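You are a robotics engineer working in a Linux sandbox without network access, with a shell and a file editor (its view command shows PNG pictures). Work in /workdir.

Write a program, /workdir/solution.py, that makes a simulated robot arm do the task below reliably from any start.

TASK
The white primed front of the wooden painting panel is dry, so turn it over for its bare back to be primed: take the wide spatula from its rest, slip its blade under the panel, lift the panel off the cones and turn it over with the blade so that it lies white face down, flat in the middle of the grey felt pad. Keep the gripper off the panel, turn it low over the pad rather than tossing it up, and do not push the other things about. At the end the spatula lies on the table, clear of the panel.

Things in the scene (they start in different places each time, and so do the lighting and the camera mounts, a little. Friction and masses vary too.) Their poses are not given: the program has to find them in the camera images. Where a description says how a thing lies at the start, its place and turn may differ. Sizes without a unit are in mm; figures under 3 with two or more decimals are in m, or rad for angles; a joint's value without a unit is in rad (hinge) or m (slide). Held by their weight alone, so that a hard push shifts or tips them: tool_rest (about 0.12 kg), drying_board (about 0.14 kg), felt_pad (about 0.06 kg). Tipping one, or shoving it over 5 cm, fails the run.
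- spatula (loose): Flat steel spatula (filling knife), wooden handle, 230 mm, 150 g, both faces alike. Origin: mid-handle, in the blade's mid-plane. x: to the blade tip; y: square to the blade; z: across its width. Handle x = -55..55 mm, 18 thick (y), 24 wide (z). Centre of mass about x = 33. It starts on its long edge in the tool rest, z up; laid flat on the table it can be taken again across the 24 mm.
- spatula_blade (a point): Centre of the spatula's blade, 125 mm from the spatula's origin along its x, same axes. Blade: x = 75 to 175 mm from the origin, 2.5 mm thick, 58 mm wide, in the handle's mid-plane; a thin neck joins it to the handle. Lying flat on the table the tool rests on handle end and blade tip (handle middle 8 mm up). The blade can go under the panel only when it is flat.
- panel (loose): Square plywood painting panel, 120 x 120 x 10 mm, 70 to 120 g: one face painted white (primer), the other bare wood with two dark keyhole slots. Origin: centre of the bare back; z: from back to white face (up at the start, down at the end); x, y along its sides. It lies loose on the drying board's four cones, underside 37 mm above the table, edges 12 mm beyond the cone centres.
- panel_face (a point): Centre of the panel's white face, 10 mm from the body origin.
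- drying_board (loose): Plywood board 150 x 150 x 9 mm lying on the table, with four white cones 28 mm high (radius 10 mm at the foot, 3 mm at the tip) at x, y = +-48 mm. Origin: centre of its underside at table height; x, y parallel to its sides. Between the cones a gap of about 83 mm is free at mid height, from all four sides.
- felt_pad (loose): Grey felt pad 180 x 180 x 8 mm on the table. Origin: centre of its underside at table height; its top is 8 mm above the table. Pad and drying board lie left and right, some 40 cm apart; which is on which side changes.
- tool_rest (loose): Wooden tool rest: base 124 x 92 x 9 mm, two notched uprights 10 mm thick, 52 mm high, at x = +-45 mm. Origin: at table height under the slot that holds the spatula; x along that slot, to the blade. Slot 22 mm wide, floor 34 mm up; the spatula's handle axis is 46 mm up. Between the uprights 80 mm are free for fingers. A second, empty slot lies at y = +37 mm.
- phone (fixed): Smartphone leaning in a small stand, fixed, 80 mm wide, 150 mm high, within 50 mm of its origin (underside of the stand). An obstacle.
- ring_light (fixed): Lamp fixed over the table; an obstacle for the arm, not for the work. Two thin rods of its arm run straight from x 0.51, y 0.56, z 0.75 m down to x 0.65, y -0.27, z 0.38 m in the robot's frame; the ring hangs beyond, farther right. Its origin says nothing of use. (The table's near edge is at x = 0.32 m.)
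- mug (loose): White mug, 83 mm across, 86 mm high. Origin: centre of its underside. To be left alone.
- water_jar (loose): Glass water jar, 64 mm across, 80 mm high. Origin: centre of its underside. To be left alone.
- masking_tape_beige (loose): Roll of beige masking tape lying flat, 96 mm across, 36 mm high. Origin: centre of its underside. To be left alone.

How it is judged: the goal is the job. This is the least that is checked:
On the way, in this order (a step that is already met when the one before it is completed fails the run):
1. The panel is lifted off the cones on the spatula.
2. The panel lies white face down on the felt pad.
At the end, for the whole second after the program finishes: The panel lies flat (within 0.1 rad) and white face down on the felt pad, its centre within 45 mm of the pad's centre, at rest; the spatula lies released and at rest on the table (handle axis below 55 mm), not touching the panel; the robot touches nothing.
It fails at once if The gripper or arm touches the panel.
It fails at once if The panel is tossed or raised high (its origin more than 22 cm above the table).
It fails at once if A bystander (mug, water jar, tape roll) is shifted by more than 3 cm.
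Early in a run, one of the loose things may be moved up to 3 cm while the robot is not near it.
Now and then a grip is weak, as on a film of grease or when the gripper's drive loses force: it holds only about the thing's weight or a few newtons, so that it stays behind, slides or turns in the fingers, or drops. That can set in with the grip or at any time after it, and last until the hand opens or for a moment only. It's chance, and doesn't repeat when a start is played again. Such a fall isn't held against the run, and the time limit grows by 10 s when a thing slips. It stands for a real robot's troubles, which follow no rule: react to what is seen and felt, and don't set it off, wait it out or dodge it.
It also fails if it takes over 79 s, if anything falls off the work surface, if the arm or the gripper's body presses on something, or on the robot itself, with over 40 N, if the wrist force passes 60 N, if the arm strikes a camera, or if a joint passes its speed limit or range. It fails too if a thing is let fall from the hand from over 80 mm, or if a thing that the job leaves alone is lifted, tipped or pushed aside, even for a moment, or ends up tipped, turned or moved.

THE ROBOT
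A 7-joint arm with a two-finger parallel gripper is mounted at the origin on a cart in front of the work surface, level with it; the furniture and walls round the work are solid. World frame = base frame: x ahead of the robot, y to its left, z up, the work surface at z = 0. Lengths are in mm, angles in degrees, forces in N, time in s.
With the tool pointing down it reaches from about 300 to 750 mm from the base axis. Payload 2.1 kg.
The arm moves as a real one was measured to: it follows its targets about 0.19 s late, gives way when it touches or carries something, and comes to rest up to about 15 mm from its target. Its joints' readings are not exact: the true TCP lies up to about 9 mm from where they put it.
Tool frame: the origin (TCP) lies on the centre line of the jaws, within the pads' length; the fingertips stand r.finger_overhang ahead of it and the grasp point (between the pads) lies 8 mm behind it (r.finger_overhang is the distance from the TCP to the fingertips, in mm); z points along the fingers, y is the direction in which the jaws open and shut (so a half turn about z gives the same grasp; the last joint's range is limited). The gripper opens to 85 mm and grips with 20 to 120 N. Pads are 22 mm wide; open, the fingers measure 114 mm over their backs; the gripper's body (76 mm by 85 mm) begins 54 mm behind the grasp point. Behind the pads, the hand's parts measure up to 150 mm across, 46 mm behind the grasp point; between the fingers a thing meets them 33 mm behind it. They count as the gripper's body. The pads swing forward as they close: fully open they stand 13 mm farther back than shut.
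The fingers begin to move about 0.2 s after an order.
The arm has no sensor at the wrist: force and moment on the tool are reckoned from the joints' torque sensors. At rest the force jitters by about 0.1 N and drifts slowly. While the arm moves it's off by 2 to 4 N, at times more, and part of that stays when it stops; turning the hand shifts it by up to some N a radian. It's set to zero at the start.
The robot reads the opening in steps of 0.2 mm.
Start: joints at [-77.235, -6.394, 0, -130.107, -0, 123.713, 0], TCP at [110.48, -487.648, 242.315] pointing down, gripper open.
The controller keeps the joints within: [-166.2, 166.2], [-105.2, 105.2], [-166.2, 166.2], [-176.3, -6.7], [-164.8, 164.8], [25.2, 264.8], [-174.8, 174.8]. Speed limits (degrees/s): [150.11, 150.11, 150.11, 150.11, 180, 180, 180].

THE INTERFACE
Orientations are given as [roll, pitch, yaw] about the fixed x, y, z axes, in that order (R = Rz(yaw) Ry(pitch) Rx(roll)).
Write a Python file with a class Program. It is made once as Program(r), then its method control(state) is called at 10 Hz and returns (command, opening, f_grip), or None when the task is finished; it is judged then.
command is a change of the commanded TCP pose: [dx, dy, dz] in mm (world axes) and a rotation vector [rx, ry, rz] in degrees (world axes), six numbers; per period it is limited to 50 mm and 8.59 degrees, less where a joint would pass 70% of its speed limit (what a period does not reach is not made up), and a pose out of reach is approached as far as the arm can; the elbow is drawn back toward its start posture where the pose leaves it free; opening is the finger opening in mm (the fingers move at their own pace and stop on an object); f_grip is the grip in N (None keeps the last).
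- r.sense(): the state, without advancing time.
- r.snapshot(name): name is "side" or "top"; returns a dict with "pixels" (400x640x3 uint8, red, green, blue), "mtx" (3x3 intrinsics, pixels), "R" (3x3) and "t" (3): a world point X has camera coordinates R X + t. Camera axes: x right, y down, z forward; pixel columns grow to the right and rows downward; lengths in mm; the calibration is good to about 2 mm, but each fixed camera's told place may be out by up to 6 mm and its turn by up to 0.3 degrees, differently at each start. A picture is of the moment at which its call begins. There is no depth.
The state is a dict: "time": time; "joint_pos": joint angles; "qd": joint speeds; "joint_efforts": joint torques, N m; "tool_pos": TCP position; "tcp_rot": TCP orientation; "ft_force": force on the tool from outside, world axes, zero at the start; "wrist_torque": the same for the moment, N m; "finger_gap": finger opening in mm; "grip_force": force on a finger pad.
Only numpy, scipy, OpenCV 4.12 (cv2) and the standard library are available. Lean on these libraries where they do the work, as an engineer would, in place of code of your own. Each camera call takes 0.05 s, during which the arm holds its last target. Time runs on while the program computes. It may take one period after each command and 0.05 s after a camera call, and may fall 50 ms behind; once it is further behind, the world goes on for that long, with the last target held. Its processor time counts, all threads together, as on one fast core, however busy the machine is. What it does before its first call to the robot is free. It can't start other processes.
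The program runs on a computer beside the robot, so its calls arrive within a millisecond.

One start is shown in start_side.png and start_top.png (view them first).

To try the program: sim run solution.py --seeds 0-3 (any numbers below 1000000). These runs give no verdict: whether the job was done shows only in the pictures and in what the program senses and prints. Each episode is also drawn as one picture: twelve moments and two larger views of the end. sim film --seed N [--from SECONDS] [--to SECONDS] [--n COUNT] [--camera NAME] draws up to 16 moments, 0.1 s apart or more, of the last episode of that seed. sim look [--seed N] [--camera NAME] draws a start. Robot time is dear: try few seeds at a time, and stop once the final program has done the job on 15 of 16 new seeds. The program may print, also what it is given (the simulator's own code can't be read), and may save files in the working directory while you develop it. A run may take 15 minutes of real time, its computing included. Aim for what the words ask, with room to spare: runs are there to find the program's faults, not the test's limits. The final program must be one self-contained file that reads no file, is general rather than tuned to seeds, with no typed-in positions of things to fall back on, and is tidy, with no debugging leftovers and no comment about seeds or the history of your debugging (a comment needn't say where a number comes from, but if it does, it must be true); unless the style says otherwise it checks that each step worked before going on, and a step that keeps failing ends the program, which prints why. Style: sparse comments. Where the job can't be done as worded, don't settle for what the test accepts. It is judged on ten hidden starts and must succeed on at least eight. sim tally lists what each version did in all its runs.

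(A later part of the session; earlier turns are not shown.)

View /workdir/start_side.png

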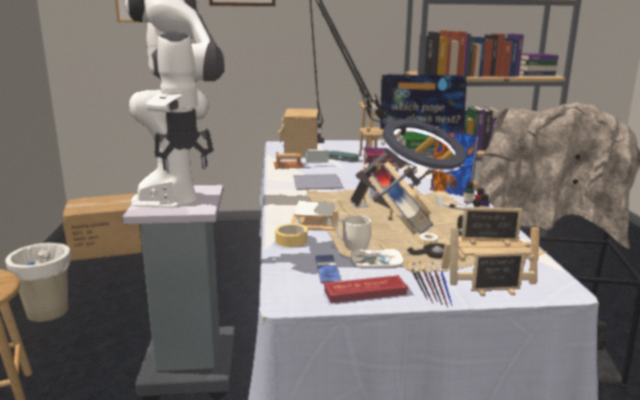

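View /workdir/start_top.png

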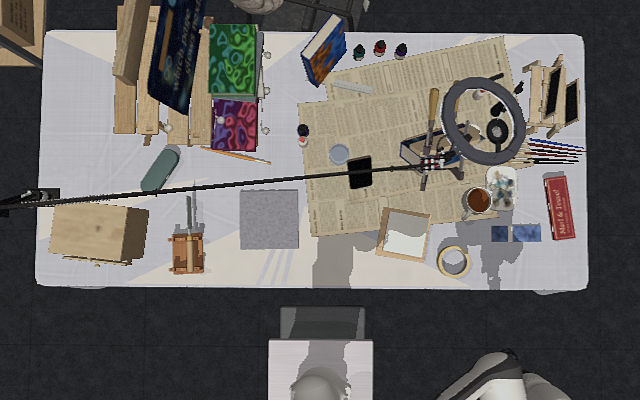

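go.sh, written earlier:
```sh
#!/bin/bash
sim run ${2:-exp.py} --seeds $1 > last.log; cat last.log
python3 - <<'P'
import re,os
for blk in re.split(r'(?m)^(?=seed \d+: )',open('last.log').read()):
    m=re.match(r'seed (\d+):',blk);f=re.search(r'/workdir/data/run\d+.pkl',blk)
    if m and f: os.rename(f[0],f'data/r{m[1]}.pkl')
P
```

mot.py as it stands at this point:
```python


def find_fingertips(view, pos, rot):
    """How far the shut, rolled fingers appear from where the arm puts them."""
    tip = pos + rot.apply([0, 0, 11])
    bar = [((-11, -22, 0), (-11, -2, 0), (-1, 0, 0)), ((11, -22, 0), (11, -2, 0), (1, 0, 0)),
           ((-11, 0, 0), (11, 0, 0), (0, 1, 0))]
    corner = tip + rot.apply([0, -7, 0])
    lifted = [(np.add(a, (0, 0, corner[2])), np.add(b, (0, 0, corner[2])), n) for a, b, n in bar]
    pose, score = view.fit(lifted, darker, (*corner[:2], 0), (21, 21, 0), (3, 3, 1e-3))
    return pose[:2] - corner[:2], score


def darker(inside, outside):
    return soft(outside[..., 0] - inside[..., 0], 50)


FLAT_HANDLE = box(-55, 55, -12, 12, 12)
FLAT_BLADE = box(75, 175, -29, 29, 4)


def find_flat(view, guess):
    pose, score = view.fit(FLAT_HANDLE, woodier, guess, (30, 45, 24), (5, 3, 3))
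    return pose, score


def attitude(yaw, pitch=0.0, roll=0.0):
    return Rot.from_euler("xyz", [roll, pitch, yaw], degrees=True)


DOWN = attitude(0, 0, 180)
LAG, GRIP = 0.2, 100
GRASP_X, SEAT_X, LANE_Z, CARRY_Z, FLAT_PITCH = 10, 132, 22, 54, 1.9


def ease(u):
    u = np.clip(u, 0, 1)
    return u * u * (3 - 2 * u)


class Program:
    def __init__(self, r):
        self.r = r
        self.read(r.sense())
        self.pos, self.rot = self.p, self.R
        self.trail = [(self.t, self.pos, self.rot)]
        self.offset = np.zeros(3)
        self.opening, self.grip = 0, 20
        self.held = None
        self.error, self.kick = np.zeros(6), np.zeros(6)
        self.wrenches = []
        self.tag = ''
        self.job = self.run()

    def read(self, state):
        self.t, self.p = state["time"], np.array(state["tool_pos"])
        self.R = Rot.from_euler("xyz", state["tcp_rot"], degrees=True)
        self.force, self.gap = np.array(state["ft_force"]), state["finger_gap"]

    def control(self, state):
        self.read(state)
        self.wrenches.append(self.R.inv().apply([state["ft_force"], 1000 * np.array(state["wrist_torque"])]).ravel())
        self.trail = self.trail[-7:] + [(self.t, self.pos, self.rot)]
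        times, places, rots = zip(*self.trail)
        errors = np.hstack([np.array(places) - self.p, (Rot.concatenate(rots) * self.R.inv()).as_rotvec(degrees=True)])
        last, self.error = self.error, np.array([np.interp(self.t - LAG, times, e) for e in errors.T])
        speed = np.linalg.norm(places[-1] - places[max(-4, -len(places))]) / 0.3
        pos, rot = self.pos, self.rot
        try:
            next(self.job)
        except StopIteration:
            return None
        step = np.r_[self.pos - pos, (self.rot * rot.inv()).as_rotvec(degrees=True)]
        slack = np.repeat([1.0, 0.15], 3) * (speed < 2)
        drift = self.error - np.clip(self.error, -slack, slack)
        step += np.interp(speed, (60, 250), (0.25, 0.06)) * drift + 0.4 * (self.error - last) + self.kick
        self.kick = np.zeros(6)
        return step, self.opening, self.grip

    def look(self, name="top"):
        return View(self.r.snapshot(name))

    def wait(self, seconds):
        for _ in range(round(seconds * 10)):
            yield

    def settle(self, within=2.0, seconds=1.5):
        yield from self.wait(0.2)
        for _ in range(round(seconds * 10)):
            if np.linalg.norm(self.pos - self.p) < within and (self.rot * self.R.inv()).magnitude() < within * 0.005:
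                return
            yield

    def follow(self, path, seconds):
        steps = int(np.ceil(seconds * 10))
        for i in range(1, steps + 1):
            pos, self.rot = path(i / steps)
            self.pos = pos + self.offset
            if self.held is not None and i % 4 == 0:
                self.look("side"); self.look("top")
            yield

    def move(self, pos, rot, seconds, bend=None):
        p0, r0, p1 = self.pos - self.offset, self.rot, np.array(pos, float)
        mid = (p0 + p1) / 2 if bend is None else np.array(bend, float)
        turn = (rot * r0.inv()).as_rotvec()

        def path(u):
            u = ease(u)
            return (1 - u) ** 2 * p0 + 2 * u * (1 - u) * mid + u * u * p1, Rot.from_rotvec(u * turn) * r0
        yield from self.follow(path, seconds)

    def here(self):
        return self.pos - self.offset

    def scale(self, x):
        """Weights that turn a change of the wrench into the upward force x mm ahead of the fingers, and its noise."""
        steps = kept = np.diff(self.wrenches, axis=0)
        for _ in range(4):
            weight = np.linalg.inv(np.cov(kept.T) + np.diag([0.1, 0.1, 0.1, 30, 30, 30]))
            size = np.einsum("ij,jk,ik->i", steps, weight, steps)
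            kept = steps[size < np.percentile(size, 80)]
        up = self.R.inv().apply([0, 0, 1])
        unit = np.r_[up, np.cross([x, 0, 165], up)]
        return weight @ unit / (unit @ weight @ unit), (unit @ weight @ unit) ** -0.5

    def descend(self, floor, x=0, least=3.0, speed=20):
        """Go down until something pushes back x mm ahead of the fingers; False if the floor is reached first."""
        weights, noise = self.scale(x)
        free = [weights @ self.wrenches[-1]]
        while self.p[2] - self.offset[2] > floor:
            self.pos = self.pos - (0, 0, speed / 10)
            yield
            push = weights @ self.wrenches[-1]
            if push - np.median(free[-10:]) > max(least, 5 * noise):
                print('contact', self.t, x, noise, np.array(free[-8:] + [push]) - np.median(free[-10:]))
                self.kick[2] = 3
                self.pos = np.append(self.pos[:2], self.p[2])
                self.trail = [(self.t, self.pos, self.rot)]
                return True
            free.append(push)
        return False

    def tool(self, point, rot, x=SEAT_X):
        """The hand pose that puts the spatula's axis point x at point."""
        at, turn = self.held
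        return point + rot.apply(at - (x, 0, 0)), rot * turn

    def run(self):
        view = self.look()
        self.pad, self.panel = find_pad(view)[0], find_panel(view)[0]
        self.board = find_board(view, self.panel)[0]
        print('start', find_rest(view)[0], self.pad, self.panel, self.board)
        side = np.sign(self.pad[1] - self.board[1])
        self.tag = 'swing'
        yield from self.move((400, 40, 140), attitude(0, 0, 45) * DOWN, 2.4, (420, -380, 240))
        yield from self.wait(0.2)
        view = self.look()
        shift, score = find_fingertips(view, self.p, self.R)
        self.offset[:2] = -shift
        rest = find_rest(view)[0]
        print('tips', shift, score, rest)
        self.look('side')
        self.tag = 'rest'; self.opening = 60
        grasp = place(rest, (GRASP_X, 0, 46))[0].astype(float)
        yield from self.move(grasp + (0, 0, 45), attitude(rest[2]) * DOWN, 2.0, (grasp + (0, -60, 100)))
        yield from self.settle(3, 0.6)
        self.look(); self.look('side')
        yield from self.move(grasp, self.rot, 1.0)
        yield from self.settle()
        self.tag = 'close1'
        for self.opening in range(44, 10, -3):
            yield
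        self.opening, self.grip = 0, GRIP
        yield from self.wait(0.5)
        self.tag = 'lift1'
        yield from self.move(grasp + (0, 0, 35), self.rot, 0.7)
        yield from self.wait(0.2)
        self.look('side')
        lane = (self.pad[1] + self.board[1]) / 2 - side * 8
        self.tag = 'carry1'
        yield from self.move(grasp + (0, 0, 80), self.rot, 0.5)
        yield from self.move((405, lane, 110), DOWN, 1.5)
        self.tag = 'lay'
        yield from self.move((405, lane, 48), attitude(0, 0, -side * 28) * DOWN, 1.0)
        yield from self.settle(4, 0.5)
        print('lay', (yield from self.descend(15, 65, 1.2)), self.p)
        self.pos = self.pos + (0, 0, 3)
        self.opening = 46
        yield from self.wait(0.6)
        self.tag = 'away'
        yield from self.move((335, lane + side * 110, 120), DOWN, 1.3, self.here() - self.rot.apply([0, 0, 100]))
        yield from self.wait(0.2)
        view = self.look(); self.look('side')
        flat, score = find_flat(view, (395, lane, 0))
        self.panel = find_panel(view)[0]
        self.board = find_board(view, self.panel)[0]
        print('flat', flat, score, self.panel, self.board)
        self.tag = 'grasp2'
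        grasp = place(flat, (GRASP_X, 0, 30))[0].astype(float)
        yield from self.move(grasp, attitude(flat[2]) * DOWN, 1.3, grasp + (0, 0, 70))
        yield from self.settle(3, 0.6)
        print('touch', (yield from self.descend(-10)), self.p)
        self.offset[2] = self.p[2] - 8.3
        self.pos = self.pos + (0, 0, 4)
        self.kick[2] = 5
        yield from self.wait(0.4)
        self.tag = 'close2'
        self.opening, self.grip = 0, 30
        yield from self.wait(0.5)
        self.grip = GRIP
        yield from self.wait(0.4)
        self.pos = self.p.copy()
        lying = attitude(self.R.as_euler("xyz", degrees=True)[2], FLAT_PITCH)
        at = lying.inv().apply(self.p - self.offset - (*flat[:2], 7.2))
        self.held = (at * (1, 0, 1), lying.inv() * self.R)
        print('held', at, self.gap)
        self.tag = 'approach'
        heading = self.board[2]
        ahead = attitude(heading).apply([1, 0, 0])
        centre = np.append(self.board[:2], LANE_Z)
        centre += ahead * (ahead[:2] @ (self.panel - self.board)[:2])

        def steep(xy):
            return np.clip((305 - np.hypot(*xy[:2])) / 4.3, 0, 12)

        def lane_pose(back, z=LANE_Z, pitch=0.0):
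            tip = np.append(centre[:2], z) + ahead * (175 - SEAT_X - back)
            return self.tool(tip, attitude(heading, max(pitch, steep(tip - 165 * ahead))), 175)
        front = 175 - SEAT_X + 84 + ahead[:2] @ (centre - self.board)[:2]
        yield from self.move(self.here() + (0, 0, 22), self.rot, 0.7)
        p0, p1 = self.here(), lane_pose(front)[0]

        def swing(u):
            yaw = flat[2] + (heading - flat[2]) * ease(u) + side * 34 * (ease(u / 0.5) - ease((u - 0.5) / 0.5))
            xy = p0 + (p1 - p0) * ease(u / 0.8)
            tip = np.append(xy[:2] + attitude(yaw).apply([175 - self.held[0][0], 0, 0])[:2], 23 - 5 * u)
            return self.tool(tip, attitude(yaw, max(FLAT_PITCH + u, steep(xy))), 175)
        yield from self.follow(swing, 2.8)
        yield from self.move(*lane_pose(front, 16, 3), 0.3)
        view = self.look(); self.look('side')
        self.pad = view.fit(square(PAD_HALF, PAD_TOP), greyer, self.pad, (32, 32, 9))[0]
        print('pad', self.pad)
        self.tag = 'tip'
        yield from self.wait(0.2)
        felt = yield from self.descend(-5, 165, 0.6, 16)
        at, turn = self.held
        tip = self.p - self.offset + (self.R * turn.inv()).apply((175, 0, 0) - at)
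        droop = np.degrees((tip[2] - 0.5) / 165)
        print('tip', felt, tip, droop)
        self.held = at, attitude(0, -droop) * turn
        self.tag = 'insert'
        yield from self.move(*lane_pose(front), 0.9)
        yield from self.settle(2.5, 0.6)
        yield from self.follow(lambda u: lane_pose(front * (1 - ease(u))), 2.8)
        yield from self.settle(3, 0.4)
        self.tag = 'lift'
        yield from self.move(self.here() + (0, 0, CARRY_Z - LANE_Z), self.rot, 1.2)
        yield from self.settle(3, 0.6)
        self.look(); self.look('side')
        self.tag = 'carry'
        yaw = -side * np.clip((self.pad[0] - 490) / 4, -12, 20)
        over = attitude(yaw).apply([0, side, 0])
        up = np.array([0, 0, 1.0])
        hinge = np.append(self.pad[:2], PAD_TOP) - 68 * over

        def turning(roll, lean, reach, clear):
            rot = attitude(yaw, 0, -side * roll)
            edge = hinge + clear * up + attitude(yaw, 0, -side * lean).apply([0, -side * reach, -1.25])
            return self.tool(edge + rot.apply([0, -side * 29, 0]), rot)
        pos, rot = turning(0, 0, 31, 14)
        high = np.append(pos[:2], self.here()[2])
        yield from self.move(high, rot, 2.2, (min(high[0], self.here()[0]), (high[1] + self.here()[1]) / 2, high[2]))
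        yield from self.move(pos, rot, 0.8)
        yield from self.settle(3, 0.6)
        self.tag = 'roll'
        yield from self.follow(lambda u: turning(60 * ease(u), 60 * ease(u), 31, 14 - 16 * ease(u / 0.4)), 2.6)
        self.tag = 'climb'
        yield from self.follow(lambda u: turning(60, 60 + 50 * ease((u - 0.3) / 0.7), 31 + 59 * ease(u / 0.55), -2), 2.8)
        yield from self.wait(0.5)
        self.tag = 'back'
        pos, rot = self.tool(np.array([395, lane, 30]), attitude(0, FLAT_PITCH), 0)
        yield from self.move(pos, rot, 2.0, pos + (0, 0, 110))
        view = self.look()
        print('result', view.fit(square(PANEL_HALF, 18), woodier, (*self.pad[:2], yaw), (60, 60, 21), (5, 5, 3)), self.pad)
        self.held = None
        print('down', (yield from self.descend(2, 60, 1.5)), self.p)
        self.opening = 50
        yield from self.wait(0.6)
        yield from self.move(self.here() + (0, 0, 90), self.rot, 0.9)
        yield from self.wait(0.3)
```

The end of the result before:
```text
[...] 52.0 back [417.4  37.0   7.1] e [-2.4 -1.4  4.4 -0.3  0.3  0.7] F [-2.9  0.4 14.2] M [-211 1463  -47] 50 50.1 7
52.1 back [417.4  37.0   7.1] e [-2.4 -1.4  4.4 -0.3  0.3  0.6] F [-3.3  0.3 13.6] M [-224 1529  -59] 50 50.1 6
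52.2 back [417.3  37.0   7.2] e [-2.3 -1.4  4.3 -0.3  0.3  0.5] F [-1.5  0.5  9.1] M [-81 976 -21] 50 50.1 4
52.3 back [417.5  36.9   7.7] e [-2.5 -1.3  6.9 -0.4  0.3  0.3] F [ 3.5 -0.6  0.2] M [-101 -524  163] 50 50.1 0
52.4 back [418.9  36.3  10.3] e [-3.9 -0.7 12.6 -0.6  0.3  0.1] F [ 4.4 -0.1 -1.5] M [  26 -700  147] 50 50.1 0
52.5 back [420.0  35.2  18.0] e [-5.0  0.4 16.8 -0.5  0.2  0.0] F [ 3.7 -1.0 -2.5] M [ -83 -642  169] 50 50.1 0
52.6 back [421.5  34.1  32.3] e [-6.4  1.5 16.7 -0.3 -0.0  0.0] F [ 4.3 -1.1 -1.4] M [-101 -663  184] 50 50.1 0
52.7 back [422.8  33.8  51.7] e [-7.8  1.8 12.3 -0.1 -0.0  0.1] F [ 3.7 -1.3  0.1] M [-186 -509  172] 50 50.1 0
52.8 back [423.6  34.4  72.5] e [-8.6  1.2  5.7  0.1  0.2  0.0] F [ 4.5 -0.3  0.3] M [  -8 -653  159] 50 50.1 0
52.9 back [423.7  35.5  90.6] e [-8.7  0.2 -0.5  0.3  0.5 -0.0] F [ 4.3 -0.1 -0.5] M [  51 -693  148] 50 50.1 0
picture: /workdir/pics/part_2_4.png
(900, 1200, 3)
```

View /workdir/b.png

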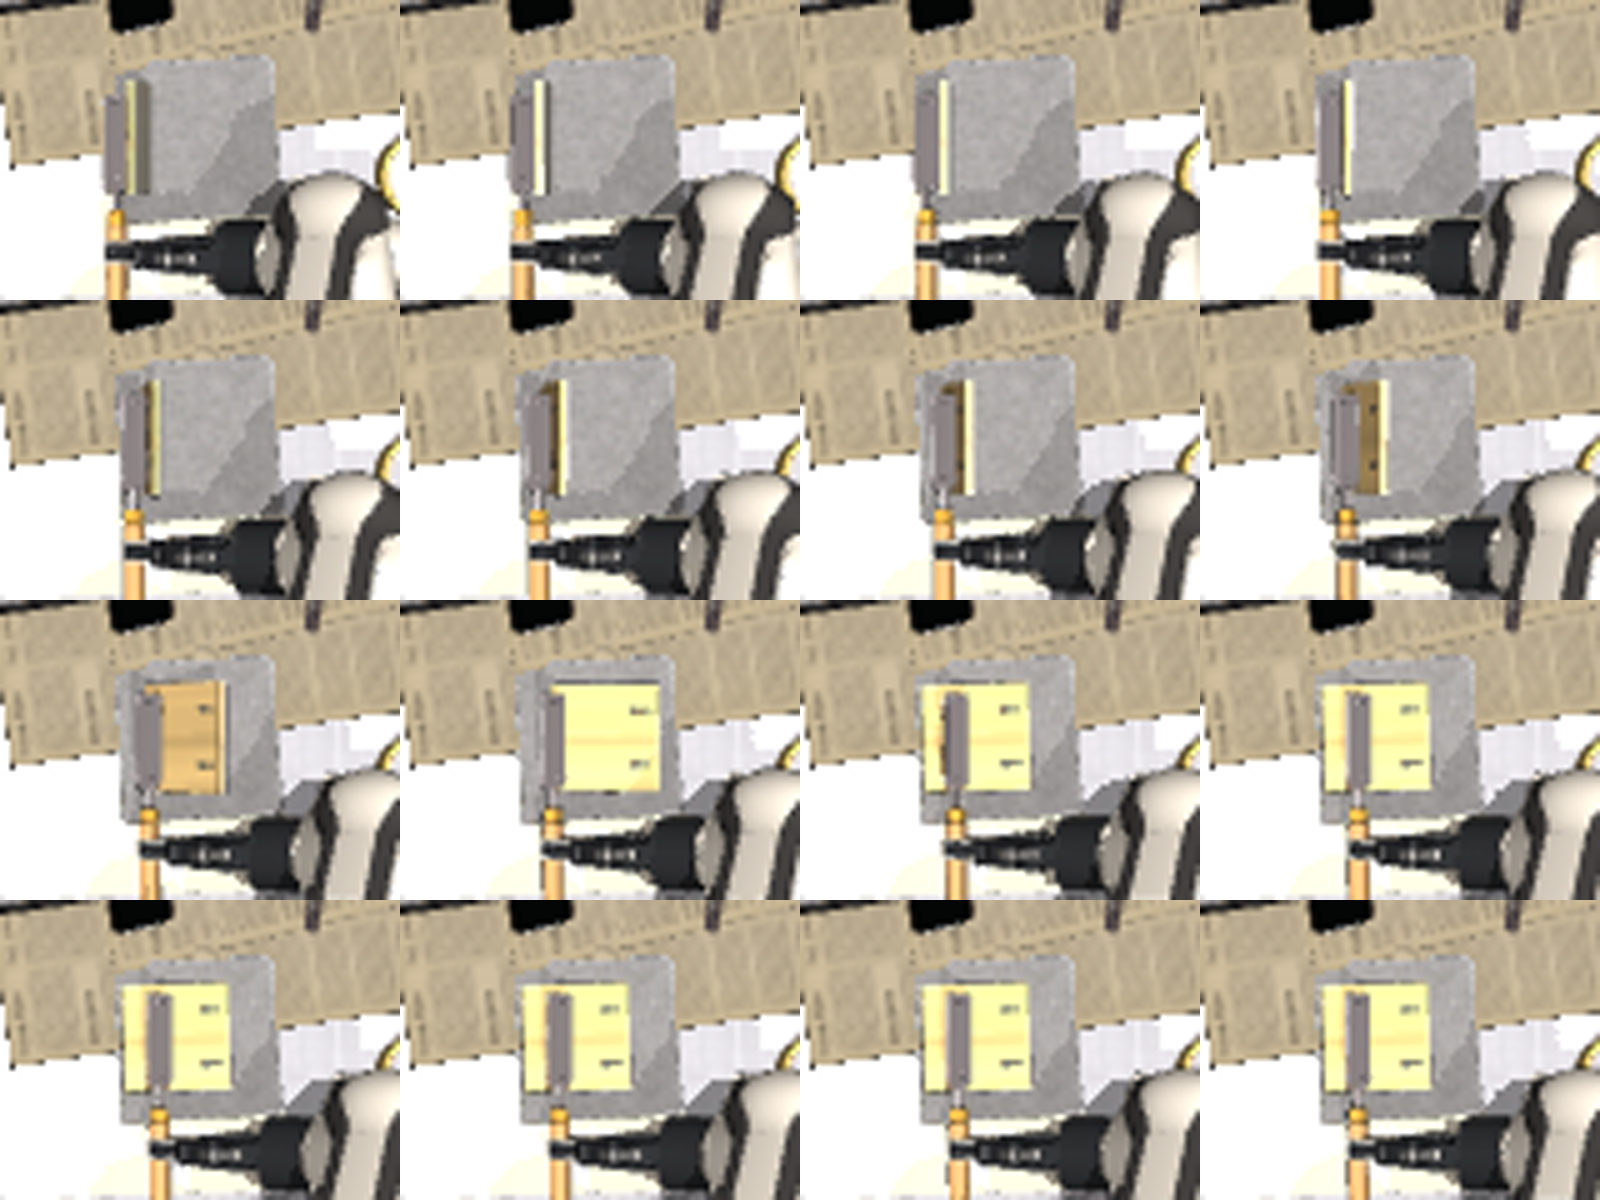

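```bash
cd /workdir; python3 - <<'E'
s=open('mot.py').read()
def rep(a,b):
    global s
    assert s.count(a)==1,a
    s=s.replace(a,b)
rep("free = [weights @ self.wrenches[-1]]","free, start = [weights @ self.wrenches[-1]], [self.force[2]]")
rep("> max(least, 5 * noise):","> max(least, 3.5 * noise) or self.force[2] - np.median(start) > 3.2:")
rep("            free.append(push)\n","            free.append(push)\n            start.append(self.force[2])\n")
rep("max(FLAT_PITCH + u, steep(xy))","max(FLAT_PITCH + 4 * u, steep(xy))")
rep("lane_pose(front, 16, 3)","lane_pose(front, 14, 6)")
rep("self.descend(-5, 165, 0.6, 16)","self.descend(2, 165, 0.5, 14)")
rep("""        yield from self.settle(2.5, 0.6)
        yield from self.follow(lambda u: lane_pose(front * (1 - ease(u))), 2.8)
""","""        back = front
        while back > 0:
            off = abs(self.error[2] - 2.9 * self.error[4])
            pace = np.interp(back, (0, 25, front - 40, front - 22), (1.5, 7, 7, np.interp(off, (2, 4.5), (3, 0.6))))
            back = max(back - pace, 0)
            pos, self.rot = lane_pose(back)
            self.pos = pos + self.offset
            yield
""")
rep("self.descend(2, 60, 1.5)","self.descend(2)")
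rep("- 68 * over","- 62 * over")
rep("""        self.opening = 50
        yield from self.wait(0.6)""","""        self.pos = self.pos + (0, 0, 3)
        self.opening = 50
        yield from self.wait(0.6)""")
open('mot.py','w').write(s)
E
cat vis.py mot.py dev.py > exp.py; ./go.sh 0-3
```

```text
seed 0: ran (52.75 s)
  peaks (forces smoothed over 0.04 s; joint_speed as a share of its limit): {'wrist_N': 13.43, 'joint_speed': 0.69}
  printed:
    start [397.3 387.4 -18. ] [499.  151.   -4.5] [ 496.  -315.5  -11.6] [ 494.8 -314.5   -8.8]
    tips [1.5 5.2] 0.51274407 [397.3 387.4 -18. ]
    contact 15.2 65 0.43476468437293303 [ 0.4  0.1  0.  -0.3  0.1  0.2 -0.3 -0.   8.2]
    lay True [402.6 -95.7  23.7]
    flat [397.5 -77.4   0.8] 0.6686739 [ 496.  -315.5  -11.6] [ 494.8 -314.5   -8.8]
    contact 20.3 0 0.6781148718900083 [-0.3 -0.1  0.6  0.2 -0.1  0.2  0.1  0.1 14.9]
    touch True [405.6 -82.6   8.1]
    held [13.  -1.2  5.3] 21.528
    pad [502.  134.   -4.1]
    contact 28.4 165 0.1961109535765341 [ 0.   0.1 -0.1 -0.1 -0.1  0.  -0.1  0.4  1.3]
    tip True [ 411.6 -301.8   -8.6] -3.145266419615167
    result (array([503.2, 147.8,  -5.2]), np.float32(0.9302403)) [502.  134.   -4.1]
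    contact 49.65 0 0.6317938533905112 [ 0.3 -0.3  0.   0.4  0.3  0.2 -0.2 -0.4 10. ]
    down True [406.6 -94.7  13.1]
    /workdir/data/run1799223440295173994.pkl
seed 1: ran (52.91 s, 0.06 s of it while the program computed)
  peaks (forces smoothed over 0.04 s; joint_speed as a share of its limit): {'wrist_N': 10.1, 'joint_speed': 0.48}
  printed:
    start [468.3 354.1   5.6] [ 520.  -253.5    5.6] [528.5 118.5   9. ] [528.5 121.5   7.9]
    tips [-4.1 12.8] 0.47970727 [468.3 354.1   5.6]
    contact 15.5583 65 0.31920709249197354 [-0.1 -0.1  0.   0.1  0.3 -0.   0.2  0.3  5.2]
    lay True [404.9 -69.7  24.5]
    flat [395.6 -60.6  -6.4] 0.84170645 [528.5 118.5   9. ] [528.5 121.5   7.9]
    contact 20.6583 0 0.4092273383937477 [ 0.1  0.   0.  -0.  -0.  -0.1 -0.1 -0.  20.5]
    touch True [408.9 -74.3   7.9]
    held [13.6 -0.4  4.6] 21.528
    pad [ 543. -263.    6.]
    contact 28.8583 165 0.2485936140315928 [ 0.1 -0.1 -0.   0.1  0.3 -0.1 -0.4 -1.5 -9.8]
    tip True [446.  109.3  -7.8] -2.896473317041245
    result (array([ 549.9, -269.9,   14.4]), np.float32(0.90773666)) [ 543. -263.    6.]
    contact 49.8083 0 0.3880974988530192 [ 0.1  0.2  0.  -0.  -0.3 -0.1 -0.2 -0.1 16.6]
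    down True [412.6 -70.9  11.9]
    /workdir/data/run1799223437977876124.pkl
seed 2: ran (51.81 s, 0.06 s of it while the program computed)
  peaks (forces smoothed over 0.04 s; joint_speed as a share of its limit): {'wrist_N': 12.54, 'joint_speed': 0.67}
  printed:
    start [429.9 446.1  -4.9] [457.  261.   14.2] [ 504.5 -153.5    1.9] [ 502.2 -152.2    3.4]
    tips [3.8 7.1] 0.51255465 [429.9 446.1  -4.9]
    contact 14.2583 65 0.2998049557341658 [ 0.   0.   0.1 -0.1  0.1 -0.  -0.2 -1.7 -4.8]
    lay True [396.9  38.2  22.9]
    flat [397.5  60.2   0.8] 0.80934775 [ 504.5 -153.5    1.9] [ 502.  -152.5    3.2]
    contact 19.3583 0 0.5645178214123896 [ 0.1  0.2 -0.4  0.1 -0.1 -0.2 -0.1 -0.1  5.6]
    touch True [403.1  53.1   8. ]
    held [13.4  0.9  4.9] 21.528
    pad [471.5 271.5  14.2]
    contact 27.5583 165 0.12053298918260164 [ 0.1 -0.   0.   0.  -0.  -0.  -0.3 -0.5 -0.4]
    tip True [ 420.7 -155.3   -9.2] -3.3554359534132328
    result (array([469. , 278.4,   4.2]), np.float32(0.9516932)) [471.5 271.5  14.2]
    contact 48.7083 0 0.5262662484984633 [-0.2 -0.  -0.  -0.2 -0.2  0.1  0.6  0.5 10.3]
    down True [405.1  39.4  12.8]
    /workdir/data/run1799223504389307253.pkl
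seed 3: ran (51.9 s, 0.05 s of it while the program computed)
  peaks (forces smoothed over 0.04 s; joint_speed as a share of its limit): {'wrist_N': 13.3, 'joint_speed': 0.59}
  printed:
    start [399.4 375.5   1.1] [476.5 178.   20.6] [ 488.5 -211.5    7.1] [ 486.8 -213.5   10.1]
    tips [-1.1 -0.8] 0.43698463 [399.4 375.5   1.1]
    contact 14.25 65 0.34024640483842333 [ 0.1  0.  -0.   1.3]
    lay True [409.5 -25.3  46.4]
    flat [393.8 -13.   -3.4] 0.84145373 [ 488.5 -211.5    7.1] [ 486.8 -213.5   10.1]
    contact 19.35 0 0.516261764154996 [-0.  -0.1 -0.2  0.  -0.2 -0.   0.2  0.8 25.4]
    touch True [404.2 -13.    8.1]
    held [13.4 -0.   5.2] 21.528
    pad [497.5 169.5  20.6]
    contact 27.75 165 0.19562877712258508 [ 0.   0.  -0.  -0.3 -0.2  0.1  0.1  0.1  0.3]
    tip True [ 404.2 -229.1  -10.5] -3.829685908091625
    result (array([500.6, 193.2,  -5.2]), np.float32(0.89454937)) [497.5 169.5  20.6]
    contact 48.8 0 0.4925173692563949 [-0.3  0.  -0.3 -0.3  0.   0.2  0.9  1.3 14.1]
    down True [410.6 -24.8  13.1]
    /workdir/data/run1799223442962271802.pkl
seed 0 drawn, picture: /workdir/pics/film_30_0.png
seed 1 drawn, picture: /workdir/pics/film_30_1.png
seed 2 drawn, picture: /workdir/pics/film_30_2.png
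seed 3 drawn, picture: /workdir/pics/film_30_3.png
4 run
```

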